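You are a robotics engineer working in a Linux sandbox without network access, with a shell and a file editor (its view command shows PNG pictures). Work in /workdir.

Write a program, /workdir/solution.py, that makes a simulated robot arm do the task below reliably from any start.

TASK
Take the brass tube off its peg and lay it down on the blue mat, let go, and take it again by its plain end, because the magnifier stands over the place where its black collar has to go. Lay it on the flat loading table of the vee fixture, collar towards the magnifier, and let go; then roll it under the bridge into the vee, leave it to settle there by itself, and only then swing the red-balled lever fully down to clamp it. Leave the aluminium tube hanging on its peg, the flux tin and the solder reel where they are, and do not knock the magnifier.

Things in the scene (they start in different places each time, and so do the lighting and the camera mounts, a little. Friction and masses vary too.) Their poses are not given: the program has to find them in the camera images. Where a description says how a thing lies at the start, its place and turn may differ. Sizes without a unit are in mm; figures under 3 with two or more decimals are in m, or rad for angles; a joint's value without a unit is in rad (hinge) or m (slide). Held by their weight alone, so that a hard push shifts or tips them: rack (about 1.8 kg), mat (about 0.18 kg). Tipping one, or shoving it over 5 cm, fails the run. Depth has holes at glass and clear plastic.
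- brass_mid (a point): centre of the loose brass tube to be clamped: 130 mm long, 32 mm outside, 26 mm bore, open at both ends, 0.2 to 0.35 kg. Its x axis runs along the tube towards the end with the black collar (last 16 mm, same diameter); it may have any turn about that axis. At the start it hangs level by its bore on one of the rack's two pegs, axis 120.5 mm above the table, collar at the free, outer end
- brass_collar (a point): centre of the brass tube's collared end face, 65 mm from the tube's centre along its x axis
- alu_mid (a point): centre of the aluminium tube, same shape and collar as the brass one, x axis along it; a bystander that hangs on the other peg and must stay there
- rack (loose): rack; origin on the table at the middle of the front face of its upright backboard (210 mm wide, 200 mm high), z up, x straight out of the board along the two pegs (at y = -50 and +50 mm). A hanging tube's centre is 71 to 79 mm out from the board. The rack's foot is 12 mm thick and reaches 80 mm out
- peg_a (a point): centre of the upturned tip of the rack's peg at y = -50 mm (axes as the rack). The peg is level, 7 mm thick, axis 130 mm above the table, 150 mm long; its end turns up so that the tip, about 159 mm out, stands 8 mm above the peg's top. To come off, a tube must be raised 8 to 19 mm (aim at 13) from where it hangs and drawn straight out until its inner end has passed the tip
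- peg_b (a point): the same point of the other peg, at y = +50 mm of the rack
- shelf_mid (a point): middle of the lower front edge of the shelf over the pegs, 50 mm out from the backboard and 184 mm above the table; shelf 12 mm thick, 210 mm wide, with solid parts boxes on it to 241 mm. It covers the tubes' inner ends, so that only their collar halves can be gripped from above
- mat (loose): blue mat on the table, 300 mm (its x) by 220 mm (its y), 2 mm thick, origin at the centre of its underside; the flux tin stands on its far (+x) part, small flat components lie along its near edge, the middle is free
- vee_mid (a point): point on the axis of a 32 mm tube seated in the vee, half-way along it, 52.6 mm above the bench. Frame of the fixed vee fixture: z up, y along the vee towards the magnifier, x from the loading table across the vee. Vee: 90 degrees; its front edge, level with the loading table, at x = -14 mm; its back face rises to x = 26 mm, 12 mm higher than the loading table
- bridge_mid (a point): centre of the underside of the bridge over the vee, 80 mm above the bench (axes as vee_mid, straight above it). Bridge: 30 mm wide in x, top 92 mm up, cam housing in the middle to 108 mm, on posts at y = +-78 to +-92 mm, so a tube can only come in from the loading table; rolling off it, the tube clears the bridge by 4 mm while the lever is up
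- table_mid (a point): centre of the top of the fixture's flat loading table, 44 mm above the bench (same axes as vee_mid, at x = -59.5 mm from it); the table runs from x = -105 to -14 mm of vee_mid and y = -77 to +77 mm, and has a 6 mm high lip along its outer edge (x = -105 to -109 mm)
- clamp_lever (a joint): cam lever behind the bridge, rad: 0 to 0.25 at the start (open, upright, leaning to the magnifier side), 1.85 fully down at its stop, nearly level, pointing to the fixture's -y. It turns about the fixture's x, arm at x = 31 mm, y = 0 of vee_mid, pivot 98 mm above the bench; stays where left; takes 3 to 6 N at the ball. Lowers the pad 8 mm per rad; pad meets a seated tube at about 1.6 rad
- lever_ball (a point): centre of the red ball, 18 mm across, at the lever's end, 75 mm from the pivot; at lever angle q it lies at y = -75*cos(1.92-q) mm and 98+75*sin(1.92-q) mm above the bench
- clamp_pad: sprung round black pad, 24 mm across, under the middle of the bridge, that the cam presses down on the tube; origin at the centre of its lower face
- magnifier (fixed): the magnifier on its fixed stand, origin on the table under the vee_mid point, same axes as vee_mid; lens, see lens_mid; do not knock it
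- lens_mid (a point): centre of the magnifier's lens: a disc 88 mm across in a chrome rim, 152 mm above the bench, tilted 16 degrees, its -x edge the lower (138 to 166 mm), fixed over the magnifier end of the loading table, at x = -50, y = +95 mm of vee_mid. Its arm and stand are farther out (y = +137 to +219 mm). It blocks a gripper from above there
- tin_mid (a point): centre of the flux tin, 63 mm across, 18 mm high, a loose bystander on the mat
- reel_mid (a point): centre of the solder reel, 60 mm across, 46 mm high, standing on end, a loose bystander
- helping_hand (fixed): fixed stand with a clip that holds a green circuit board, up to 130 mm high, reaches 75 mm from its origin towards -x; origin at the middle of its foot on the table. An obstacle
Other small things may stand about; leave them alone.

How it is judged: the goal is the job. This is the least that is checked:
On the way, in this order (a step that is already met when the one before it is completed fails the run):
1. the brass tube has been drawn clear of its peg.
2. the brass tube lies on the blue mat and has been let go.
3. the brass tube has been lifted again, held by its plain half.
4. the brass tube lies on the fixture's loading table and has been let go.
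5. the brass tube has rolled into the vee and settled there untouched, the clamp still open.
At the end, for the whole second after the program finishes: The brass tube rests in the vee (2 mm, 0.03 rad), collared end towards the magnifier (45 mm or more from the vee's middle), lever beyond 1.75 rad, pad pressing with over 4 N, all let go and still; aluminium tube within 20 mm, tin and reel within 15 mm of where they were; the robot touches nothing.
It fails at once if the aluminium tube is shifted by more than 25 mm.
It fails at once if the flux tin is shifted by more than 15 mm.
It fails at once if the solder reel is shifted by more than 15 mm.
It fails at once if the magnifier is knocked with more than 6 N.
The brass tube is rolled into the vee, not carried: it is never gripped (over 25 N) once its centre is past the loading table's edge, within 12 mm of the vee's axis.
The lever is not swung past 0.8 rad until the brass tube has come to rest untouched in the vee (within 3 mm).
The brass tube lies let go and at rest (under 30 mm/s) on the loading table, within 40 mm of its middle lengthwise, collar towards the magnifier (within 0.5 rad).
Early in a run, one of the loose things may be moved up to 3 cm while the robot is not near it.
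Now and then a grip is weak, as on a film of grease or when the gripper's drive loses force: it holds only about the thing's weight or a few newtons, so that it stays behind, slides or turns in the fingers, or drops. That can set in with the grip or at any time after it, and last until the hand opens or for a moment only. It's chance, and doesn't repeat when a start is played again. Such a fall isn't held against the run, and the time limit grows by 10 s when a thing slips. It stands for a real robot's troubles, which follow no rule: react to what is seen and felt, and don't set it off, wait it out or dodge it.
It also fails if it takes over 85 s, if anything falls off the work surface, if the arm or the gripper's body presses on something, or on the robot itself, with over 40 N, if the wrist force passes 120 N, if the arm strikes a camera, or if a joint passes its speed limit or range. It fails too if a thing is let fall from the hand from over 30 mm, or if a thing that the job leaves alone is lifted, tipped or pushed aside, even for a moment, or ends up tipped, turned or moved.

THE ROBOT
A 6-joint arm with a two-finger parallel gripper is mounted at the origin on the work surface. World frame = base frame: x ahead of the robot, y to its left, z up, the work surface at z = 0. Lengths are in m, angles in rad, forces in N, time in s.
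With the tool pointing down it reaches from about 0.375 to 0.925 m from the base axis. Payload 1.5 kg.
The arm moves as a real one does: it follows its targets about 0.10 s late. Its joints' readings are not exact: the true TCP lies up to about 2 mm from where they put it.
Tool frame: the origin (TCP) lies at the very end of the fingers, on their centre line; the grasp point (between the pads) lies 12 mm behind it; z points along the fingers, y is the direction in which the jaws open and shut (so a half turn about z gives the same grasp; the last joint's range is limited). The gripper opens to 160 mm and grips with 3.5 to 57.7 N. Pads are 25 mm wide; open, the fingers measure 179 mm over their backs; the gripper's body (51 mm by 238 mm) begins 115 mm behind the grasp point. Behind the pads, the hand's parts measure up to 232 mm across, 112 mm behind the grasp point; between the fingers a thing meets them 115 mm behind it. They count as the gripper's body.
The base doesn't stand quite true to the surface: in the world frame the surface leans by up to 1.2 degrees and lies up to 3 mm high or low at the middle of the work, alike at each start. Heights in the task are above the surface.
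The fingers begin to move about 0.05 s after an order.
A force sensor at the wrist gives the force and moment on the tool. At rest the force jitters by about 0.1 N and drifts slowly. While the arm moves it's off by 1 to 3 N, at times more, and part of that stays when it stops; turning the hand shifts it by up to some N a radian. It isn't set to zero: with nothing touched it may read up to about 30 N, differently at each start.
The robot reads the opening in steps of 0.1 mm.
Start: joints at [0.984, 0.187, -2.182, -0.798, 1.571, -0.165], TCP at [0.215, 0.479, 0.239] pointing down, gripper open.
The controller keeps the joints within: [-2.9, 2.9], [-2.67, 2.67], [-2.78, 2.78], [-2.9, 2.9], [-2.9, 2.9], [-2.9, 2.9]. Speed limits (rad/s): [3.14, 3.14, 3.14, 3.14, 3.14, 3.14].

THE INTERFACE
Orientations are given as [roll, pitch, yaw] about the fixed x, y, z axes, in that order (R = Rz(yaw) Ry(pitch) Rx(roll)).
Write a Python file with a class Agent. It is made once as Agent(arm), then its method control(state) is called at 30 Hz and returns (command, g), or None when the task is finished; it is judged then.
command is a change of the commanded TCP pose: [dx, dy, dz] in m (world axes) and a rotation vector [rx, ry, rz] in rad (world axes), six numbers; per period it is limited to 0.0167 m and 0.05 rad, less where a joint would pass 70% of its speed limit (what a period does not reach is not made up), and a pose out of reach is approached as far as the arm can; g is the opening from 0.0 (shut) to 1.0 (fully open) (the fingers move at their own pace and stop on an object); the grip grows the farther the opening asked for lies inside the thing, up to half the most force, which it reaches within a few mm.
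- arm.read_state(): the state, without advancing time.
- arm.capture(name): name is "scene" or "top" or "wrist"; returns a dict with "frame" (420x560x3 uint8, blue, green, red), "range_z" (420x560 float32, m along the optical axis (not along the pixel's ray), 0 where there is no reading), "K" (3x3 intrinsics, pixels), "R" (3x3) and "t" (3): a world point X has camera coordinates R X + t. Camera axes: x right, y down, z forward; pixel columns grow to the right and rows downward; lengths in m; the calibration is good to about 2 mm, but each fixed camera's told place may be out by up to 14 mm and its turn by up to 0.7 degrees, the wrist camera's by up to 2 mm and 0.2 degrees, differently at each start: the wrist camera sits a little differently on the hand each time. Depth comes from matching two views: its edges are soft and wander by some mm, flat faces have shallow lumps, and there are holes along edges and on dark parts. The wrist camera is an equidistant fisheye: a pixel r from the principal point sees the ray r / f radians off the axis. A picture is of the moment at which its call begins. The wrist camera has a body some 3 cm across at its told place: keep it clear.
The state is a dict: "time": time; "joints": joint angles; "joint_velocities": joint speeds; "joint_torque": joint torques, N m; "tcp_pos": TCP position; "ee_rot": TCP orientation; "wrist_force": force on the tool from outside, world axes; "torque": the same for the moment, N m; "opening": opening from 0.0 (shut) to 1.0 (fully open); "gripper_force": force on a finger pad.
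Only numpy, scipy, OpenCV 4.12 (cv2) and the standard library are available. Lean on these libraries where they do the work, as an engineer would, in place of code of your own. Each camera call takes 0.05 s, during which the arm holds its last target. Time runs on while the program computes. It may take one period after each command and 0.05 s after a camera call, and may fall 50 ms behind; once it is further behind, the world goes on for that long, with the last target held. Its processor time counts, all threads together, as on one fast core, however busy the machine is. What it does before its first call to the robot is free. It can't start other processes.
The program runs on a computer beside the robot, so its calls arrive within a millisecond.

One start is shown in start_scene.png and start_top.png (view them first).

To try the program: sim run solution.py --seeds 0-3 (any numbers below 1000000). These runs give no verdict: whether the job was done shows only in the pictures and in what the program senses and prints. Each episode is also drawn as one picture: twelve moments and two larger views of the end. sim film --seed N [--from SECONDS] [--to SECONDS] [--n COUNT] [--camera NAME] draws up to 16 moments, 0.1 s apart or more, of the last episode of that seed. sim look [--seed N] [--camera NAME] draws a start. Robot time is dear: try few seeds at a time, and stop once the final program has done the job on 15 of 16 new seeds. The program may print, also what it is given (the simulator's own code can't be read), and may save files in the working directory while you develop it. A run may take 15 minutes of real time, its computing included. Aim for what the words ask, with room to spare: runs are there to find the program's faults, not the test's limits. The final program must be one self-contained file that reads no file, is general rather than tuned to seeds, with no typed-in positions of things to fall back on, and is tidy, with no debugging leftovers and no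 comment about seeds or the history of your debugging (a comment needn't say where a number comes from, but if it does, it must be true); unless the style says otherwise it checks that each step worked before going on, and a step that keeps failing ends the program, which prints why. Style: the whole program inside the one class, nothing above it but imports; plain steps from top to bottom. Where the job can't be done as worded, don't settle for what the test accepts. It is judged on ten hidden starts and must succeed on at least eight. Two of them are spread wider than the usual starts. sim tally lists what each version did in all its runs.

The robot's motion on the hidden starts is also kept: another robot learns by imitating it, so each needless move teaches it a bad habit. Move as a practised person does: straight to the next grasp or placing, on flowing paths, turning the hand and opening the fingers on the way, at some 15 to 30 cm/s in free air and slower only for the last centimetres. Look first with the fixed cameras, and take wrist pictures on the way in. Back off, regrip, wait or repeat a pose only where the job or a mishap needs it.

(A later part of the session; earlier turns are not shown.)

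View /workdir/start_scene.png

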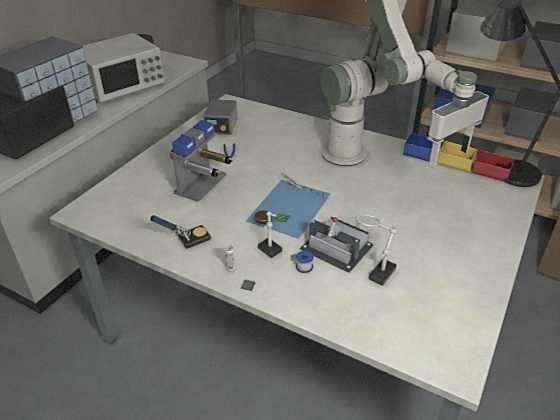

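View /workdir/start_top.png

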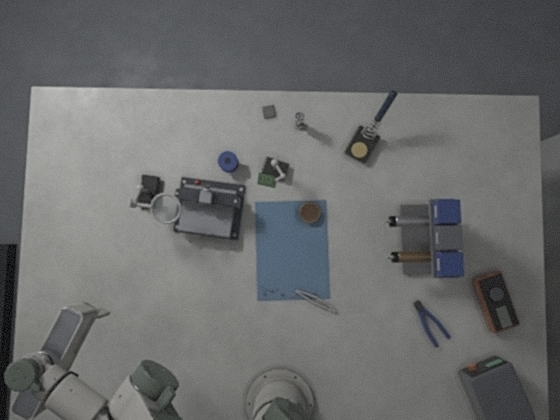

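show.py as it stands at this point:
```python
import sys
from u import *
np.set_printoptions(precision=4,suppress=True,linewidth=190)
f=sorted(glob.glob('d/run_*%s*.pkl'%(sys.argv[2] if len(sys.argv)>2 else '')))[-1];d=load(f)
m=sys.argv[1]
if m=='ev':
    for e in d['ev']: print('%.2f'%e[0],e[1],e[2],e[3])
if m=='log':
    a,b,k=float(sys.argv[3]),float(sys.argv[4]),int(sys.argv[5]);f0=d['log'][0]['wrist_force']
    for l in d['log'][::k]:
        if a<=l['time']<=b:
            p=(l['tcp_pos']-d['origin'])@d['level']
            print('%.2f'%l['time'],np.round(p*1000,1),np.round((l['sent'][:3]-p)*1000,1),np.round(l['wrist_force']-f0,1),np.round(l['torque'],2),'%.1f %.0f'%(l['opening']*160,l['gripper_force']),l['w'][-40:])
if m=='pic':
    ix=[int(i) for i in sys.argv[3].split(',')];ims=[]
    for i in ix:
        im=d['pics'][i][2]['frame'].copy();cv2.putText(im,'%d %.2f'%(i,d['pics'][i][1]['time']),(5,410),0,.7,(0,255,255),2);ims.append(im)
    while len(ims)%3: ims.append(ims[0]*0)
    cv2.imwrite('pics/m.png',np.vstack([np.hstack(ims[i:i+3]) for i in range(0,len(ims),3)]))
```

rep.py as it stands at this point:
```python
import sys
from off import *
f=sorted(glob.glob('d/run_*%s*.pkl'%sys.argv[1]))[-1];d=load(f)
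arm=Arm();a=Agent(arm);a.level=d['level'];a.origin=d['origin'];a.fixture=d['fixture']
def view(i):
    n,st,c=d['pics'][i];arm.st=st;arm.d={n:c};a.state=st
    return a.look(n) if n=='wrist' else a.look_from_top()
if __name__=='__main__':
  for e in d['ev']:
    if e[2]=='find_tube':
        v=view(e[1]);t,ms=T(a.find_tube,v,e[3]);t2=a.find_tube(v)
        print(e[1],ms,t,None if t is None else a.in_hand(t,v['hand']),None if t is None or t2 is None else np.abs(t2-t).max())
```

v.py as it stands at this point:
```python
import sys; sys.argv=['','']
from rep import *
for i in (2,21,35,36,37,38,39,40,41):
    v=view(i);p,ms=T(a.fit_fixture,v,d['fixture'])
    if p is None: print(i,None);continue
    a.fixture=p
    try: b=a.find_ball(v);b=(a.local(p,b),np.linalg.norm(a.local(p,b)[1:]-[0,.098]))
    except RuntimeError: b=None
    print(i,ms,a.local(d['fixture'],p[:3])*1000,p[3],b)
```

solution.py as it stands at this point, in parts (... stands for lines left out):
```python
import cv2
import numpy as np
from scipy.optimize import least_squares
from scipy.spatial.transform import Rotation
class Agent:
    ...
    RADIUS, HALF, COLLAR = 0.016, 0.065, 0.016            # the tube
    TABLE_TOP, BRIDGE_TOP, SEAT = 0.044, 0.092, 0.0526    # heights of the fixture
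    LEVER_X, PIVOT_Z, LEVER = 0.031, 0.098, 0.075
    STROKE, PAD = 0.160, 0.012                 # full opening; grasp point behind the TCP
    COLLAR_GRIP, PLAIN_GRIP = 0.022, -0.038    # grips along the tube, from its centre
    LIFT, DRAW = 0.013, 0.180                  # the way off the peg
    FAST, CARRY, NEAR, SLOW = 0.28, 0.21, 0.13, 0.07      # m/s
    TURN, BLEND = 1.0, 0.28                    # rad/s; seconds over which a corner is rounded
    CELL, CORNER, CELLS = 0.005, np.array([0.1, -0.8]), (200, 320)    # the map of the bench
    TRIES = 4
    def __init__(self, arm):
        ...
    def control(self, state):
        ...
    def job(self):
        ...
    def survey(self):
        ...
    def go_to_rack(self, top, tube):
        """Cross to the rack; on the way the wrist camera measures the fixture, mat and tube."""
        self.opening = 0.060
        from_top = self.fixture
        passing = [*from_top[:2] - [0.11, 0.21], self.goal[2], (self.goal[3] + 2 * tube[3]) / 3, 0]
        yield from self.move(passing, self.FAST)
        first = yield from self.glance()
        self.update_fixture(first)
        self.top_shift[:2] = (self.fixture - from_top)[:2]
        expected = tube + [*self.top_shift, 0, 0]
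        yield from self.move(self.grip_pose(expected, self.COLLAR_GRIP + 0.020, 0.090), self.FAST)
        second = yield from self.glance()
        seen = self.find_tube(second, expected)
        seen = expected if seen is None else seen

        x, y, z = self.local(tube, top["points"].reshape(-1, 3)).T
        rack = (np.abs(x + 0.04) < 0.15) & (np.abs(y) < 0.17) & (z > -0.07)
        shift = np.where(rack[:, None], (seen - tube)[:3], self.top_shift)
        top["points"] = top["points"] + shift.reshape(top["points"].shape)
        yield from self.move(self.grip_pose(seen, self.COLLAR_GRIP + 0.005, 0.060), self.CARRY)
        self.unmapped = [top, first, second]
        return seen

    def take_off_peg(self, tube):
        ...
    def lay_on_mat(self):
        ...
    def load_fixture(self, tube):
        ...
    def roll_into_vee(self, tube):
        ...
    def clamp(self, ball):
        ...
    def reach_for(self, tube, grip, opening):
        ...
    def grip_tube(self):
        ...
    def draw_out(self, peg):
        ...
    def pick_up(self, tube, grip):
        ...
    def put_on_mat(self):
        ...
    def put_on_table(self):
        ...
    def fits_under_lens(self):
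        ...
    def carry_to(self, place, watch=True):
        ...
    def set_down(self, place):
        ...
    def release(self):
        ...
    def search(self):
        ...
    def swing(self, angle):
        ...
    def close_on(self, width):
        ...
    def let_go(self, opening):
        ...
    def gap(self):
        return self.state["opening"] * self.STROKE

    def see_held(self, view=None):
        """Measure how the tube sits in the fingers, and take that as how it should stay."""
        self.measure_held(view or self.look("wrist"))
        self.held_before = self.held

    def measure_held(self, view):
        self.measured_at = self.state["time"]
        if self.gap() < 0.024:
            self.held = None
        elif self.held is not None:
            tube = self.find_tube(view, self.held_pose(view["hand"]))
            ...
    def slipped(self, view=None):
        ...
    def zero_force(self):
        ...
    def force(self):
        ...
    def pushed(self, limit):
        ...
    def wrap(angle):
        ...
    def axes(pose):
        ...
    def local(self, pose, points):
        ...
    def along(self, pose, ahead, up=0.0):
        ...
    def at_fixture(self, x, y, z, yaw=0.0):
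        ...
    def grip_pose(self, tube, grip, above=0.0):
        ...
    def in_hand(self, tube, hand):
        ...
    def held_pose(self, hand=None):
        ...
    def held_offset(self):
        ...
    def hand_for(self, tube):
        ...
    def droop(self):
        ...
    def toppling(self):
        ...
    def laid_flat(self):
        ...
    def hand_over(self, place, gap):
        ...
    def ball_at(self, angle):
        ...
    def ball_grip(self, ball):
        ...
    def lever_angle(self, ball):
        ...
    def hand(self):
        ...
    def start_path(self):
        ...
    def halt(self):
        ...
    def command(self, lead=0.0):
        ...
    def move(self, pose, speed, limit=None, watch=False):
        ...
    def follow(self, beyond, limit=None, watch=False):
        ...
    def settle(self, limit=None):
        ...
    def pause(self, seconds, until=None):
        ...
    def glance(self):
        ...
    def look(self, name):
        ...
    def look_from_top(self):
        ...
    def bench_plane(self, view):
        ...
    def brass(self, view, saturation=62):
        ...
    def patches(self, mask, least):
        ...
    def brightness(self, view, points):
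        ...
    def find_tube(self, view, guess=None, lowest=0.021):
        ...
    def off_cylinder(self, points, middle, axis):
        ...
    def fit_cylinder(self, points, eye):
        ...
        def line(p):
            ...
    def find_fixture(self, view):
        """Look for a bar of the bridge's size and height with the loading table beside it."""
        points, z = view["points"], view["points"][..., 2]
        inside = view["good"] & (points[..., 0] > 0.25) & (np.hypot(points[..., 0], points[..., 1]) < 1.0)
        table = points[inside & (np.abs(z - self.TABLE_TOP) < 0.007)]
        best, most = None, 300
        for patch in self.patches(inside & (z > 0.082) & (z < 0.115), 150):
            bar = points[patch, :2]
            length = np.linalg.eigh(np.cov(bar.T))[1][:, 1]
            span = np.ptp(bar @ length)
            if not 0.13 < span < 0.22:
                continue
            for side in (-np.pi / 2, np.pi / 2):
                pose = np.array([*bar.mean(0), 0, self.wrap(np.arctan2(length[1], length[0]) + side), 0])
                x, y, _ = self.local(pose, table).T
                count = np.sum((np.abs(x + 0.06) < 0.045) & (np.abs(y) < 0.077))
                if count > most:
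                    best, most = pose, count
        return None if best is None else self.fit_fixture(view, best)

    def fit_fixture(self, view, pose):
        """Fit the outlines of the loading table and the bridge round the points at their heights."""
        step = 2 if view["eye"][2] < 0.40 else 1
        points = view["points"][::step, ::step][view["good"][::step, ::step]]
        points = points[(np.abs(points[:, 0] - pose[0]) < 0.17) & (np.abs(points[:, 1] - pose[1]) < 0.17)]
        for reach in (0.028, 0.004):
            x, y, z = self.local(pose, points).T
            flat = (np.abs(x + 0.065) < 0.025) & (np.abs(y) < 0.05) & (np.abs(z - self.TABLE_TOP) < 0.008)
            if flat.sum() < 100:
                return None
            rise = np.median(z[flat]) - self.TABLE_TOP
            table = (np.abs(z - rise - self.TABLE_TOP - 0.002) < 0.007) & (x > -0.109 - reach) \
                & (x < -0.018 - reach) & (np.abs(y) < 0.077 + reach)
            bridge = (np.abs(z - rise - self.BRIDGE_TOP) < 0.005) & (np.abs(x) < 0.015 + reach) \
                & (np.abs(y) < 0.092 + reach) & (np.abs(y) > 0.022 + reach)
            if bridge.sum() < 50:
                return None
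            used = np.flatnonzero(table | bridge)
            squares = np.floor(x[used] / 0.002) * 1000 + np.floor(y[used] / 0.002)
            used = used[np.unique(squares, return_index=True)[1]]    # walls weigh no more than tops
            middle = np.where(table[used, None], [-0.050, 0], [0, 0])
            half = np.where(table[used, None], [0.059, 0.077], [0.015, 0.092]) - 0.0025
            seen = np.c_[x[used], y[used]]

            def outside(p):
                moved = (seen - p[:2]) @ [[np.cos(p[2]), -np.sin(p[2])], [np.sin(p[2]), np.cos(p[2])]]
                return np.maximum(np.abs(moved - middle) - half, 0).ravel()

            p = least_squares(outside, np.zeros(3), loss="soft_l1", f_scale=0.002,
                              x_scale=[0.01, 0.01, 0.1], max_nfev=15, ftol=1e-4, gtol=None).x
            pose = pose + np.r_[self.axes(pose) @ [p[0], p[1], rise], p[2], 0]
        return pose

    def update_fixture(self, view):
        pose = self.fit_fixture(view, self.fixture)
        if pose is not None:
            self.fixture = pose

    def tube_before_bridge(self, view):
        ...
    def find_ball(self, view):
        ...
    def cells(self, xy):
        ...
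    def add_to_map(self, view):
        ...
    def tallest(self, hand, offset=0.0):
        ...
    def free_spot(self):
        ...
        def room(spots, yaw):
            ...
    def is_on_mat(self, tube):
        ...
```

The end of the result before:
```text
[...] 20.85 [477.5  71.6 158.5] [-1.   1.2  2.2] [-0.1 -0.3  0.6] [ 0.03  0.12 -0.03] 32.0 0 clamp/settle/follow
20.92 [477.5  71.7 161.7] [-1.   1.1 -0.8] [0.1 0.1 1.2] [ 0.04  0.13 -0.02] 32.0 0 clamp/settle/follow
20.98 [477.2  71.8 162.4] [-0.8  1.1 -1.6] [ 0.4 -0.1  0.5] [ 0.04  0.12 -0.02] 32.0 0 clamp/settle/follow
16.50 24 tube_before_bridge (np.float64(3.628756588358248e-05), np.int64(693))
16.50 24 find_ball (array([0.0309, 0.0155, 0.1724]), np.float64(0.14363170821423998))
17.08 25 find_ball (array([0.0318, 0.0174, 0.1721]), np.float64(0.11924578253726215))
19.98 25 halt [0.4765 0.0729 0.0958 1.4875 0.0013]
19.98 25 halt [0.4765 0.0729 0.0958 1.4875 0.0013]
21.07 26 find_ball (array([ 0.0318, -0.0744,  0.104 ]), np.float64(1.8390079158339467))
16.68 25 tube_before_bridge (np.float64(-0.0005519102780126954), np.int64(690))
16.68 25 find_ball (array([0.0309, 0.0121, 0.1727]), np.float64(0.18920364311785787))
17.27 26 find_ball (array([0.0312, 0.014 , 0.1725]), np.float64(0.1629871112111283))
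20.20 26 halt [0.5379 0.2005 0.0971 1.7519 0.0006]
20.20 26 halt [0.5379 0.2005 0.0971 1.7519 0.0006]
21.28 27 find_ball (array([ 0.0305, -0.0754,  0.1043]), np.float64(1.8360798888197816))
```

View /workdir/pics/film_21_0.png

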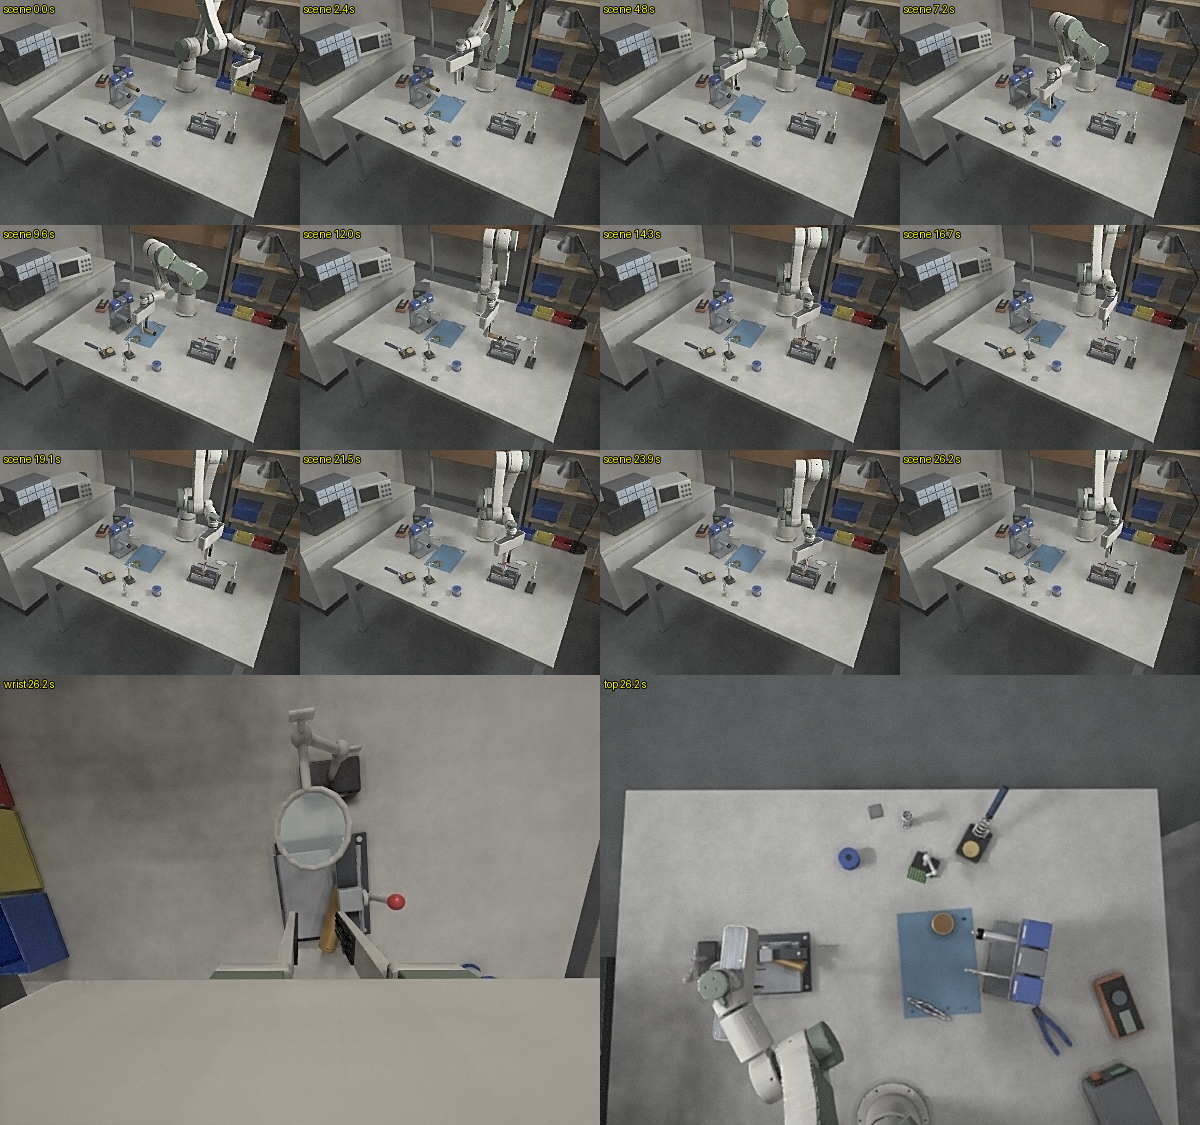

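```bash
cd /workdir; python3 show.py log 594477 4.3 6.6 2; cat > e3.py <<'E'
exec(open('ed.py').read())
rep('''                return np.maximum(np.abs(moved - middle) - half, 0).ravel()
''','''                return np.r_[np.maximum(np.abs(moved - middle) - half, 0).ravel(), p * [0.3, 0.3, 0.02]]
''')
rep('''            pose = pose + np.r_[self.axes(pose) @ [p[0], p[1], rise], p[2], 0]
        return pose
''','''            pose = pose + np.r_[self.axes(pose) @ [p[0], p[1], rise], p[2], 0]
        first, last = np.percentile(self.local(pose, points[table])[:, 1], [0.3, 99.7])
        if last - first < 0.145:    # the table's far end is out of view: go by the near one
            pose[:3] += (first + 0.076) * self.axes(pose)[:, 1]
        return pose
''')
rep('''        if pose is not None:
            self.fixture = pose
''','''        if pose is not None and np.linalg.norm((pose - self.fixture)[:2]) < within:
            self.fixture = pose
''')
rep('def update_fixture(self, view):','def update_fixture(self, view, within=0.008):')
rep('self.update_fixture(first)','self.update_fixture(first, within=0.04)')
open('solution.py','w').write(s)
E
python3 e3.py; cat > v.py <<'E'
import sys
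from rep import *
for e in d['ev']:
  if e[2] in('fit_fixture','measure_held') and (e[2]=='fit_fixture' or e[3] is not None and e[3][0]>0):
    i=e[1];v=view(i)
    if v['name']=='top': continue
    p,ms=T(a.fit_fixture,v,d['fixture']+[.004,.004,0,.01,0])
    if p is not None: print(i,e[2],ms,a.local(d['fixture'],p[:3])*1000,p[3]-d['fixture'][3],a.local(d['fixture'],v['eye']))
E
for r in 585638 594477 604322 575661; do python3 v.py $r; echo; done
```

```text
4.36 [ 480.4 -373.5  110. ] [-0.7 -1.7 -1.2] [ 0.3  0.7 -0.3] [-0.06  0.01 -0.03] 60.0 0 take_off_peg/reach_for/settle/follow
4.42 [ 480.6 -373.8  110.1] [-0.9 -1.4 -1.4] [0.  0.1 0.1] [-0.05  0.01 -0.02] 60.0 0 take_off_peg/grip_tube/close_on/pause
4.49 [ 480.9 -374.7  110.5] [-1.2 -0.5 -1.7] [0.8 1.1 0.9] [-0.04 -0.04 -0.03] 55.7 0 take_off_peg/grip_tube/close_on/pause
4.56 [ 479.6 -375.4  109.3] [ 0.1  0.2 -0.6] [-0.1  0.2 -0.2] [-0.1   0.07 -0.03] 44.4 0 take_off_peg/grip_tube/close_on/pause
4.62 [ 479.9 -375.   108.9] [-0.2 -0.2 -0.2] [2.9 4.  1.5] [0.36 0.13 0.04] 31.7 19 take_off_peg/grip_tube/close_on/pause
4.69 [ 479.8 -375.2  109. ] [-0.1 -0.   0. ] [0.3 1.  0.9] [ 0.14 -0.04 -0.02] 31.5 29 take_off_peg/draw_out/move/follow
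4.81 [ 479.8 -375.2  109. ] [-0.1  0.   1.2] [0.7 0.8 0. ] [-0.02 -0.11  0.02] 31.5 29 take_off_peg/draw_out/move/follow
4.88 [ 479.7 -375.2  109. ] [-0.   0.   3.4] [ 1.1  0.4 -0.3] [-0.12 -0.15 -0.02] 31.5 29 take_off_peg/draw_out
4.94 [ 479.  -374.8  109.2] [ 0.7 -0.4  6.1] [ 0.7  0.3 -2.3] [-0.08 -0.05 -0.01] 31.5 29 take_off_peg/draw_out/follow
5.01 [ 478.5 -374.2  110.9] [ 1.2 -1.   7.3] [-0.3  0.7 -2.8] [-0.01  0.02 -0.02] 31.5 29 take_off_peg/draw_out/follow
5.08 [ 479.  -374.6  114.6] [ 0.7 -0.6  5.9] [-0.2  0.9 -2.4] [-0.01 -0.01 -0.01] 31.5 29 take_off_peg/draw_out/follow
5.14 [ 479.6 -375.3  118.4] [0.1 0.1 3.3] [ 0.7  0.  -1.6] [-0.02  0.01 -0.02] 31.5 29 take_off_peg/draw_out/follow
5.21 [ 480.  -375.6  121.2] [-0.3  0.4  0.7] [ 0.7  0.6 -2.1] [ 0.   -0.   -0.03] 31.5 29 take_off_peg/draw_out/follow
5.33 [ 479.9 -375.6  122.4] [-0.2  0.4 -0.7] [ 0.1  0.4 -2. ] [-0.01  0.   -0.03] 31.5 29 take_off_peg/move/follow
5.44 [ 479.6 -375.3  122. ] [ 0.1  0.1 -1.5] [ 0.4  0.5 -2.5] [ 0.01  0.02 -0.03] 31.5 29 take_off_peg/settle/follow
5.51 [ 479.8 -375.5  122.1] [-0.1  0.3 -3.7] [ 0.4  0.3 -1.9] [-0.01  0.02 -0.03] 31.5 29 take_off_peg/settle/follow
5.58 [ 480.  -375.7  120.8] [-0.3  0.4 -4.8] [ 0.6  0.6 -2.3] [ 0.03  0.03 -0.02] 31.5 29 take_off_peg/settle/follow
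5.64 [ 480.3 -376.1  118.8] [-0.6  0.8 -5.2] [ 0.8  0.4 -2.6] [-0.02 -0.01 -0.02] 31.5 29 take_off_peg/settle/follow
5.71 [ 480.2 -376.   116.1] [-0.5  0.7 -4.1] [ 0.   0.1 -3.3] [-0.02 -0.   -0.02] 31.5 29 take_off_peg/settle/follow
5.78 [ 480.2 -376.1  113.7] [-0.5  0.8 -2.5] [-0.1  1.5  0.2] [-0.12 -0.01 -0.04] 31.5 29 take_off_peg/settle/follow
5.84 [ 480.4 -376.5  112.6] [-0.7  1.2 -1.4] [0.5 0.8 1.7] [-0.23 -0.01 -0.03] 31.5 29 take_off_peg/settle/follow
5.91 [ 480.4 -376.5  112.1] [-0.7  1.3 -0.9] [0.2 0.8 1.3] [-0.32 -0.08 -0.01] 31.5 29 take_off_peg/let_go/pause
5.97 [ 480.4 -376.4  112.1] [-0.7  1.1 -0.9] [-0.6 -0.2  0.7] [-0.12  0.02 -0.02] 32.3 0 take_off_peg/let_go/pause
6.04 [ 479.9 -375.7  111.4] [-0.2  0.4 -0.1] [ 0.4  0.4 -0.3] [-0.03  0.   -0.03] 41.3 0 take_off_peg/let_go/pause
6.11 [ 479.8 -375.7  111.5] [-0.1  0.4  0.2] [0.3 0.9 0.2] [-0.05 -0.   -0.02] 53.3 0 take_off_peg/move/follow
6.17 [ 479.8 -375.7  111.5] [-0.1  0.4  2.4] [0.1 0.4 0.1] [-0.07 -0.   -0.03] 58.4 0 take_off_peg/move/follow
6.24 [ 479.2 -375.2  111.2] [ 0.5 -0.1  6.8] [ 0.2  0.6 -0.3] [-0.08  0.   -0.03] 59.6 0 take_off_peg/move/follow
6.31 [ 478.5 -374.3  112.7] [ 1.2 -1.  11.4] [ 0.2  0.5 -1.2] [-0.06  0.01 -0.03] 59.9 0 take_off_peg/move/follow
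6.38 [ 478.3 -374.   117.1] [ 1.4 -1.2 15. ] [-0.6  1.2 -1.3] [-0.05  0.02 -0.03] 60.0 0 take_off_peg/move/follow
6.44 [ 478.7 -374.5  124.3] [ 1.  -0.8 16.4] [ 0.9  0.8 -0.8] [-0.07  0.01 -0.02] 60.0 0 take_off_peg/move/follow
6.51 [ 479.3 -375.   133.4] [ 0.4 -0.2 16. ] [ 0.8 -0.  -0.3] [-0.07 -0.   -0.03] 60.0 0 take_off_peg/search/settle/follow
6.58 [ 479.8 -375.5  142.9] [-0.3  1.2 14.1] [-0.6  0.9  0.8] [-0.07  0.   -0.03] 60.0 0 take_off_peg/search/settle/follow
2 fit_fixture 35 [-2.7828 -0.494   0.3574] -0.012938153841014495 [-0.1348 -0.0521  0.4398]
20 measure_held 17 [-1.6812 -2.2291 -1.3966] -0.003574336549768506 [-0.0752 -0.1395  0.2701]
21 measure_held 20 [-1.7898  0.3255 -1.1975] 0.0033433199192451912 [-0.0764 -0.0809  0.2748]
21 fit_fixture 20 [-1.7898  0.3255 -1.1975] 0.0033433199192451912 [-0.0764 -0.0809  0.2748]
22 measure_held 18 [-0.9537 -0.066  -1.1239] -0.009113707891422775 [-0.0778 -0.0365  0.277 ]
23 measure_held 21 [-0.5847 -0.2259 -1.3217] -0.007292311362982258 [-0.0771 -0.      0.2466]
25 fit_fixture 19 [-0.7572 -0.8607 -0.1175] -0.010794673756406706 [-0.0656  0.0372  0.3525]
26 fit_fixture 18 [-0.3536 -0.928   0.0045] -0.005826305293728719 [-0.0604  0.0645  0.353 ]
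27 fit_fixture 15 [-0.1487 -0.264   0.0225] -0.005953771423257072 [-0.0617  0.0645  0.3564]
28 fit_fixture 17 [-0.0332  0.0307 -0.    ] 0.00042702348488232733 [-0.0611  0.065   0.3555]

2 fit_fixture 47 [-2.4749  1.0694  0.436 ] -0.0011655835429051353 [-0.1614 -0.0253  0.4416]
24 measure_held 26 [-0.894  -1.7889 -0.0804] 0.0001665262425610825 [-0.0458 -0.1561  0.2977]
25 measure_held 36 [-1.0476 -0.146  -0.1383] 0.0012272357269964562 [-0.064  -0.0727  0.3293]
26 measure_held 33 [-1.0158 -0.6061 -0.2074] 0.00012854363005659897 [-0.0684 -0.0529  0.3247]
26 fit_fixture 33 [-1.0158 -0.6061 -0.2074] 0.00012854363005659897 [-0.0684 -0.0529  0.3247]
27 measure_held 30 [-0.8392  0.4345 -0.7153] -0.0010314178185805156 [-0.0746 -0.0103  0.2765]
28 measure_held 25 [-0.5962  0.8814 -0.9574] 0.0014991620397765415 [-0.0742  0.0251  0.2468]
30 fit_fixture 30 [-0.0364 -0.0322  0.0039] -0.0004292406790040726 [-0.063   0.065   0.3535]

2 fit_fixture 33 [-1.3604  0.9989  0.6765] 0.006205354411004546 [-0.1204 -0.0669  0.4429]
18 measure_held 16 [ 0.0836 -0.8422 -0.1537] 0.011168960694627486 [ 0.0017 -0.1523  0.3024]
19 measure_held 22 [-0.1595  2.6825 -0.0998] 0.025655538535068613 [-0.0414 -0.0769  0.3325]
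20 measure_held 18 [-0.1129  0.3118 -0.215 ] 0.0049764625443883825 [-0.0611 -0.0408  0.333 ]
20 fit_fixture 18 [-0.1129  0.3118 -0.215 ] 0.0049764625443883825 [-0.0611 -0.0408  0.333 ]
21 measure_held 24 [-0.5284  1.1968 -0.7383] 0.0031914665797617564 [-0.0741 -0.0057  0.277 ]
22 measure_held 18 [-0.491   1.4232 -0.9352] 0.0066610085462224244 [-0.0736  0.0272  0.2467]
24 fit_fixture 16 [ 0.0455  0.0027 -0.0009] 5.5193885763984984e-05 [-0.062   0.0647  0.3533]

2 fit_fixture 31 [-2.0605  0.5038  0.1654] -0.0043224373895228985 [-0.1577 -0.033   0.441 ]
20 measure_held 18 [-1.7177  0.9047 -0.8831] 0.005951467497785967 [-0.0977 -0.0797  0.2764]
21 measure_held 19 [-0.908   0.8816 -0.7539] -0.004193711693945695 [-0.0904 -0.0567  0.2783]
21 fit_fixture 19 [-0.908   0.8816 -0.7539] -0.004193711693945695 [-0.0904 -0.0567  0.2783]
22 measure_held 16 [-0.7977  0.2016 -0.6785] -0.006303433187821977 [-0.0763 -0.01    0.2773]
23 measure_held 18 [-0.6058  1.0289 -0.7659] -0.006524115985749923 [-0.074   0.0244  0.2472]
25 fit_fixture 18 [-0.0196  0.0991  0.0032] 0.00036899111613483693 [-0.0617  0.0611  0.353 ]
```

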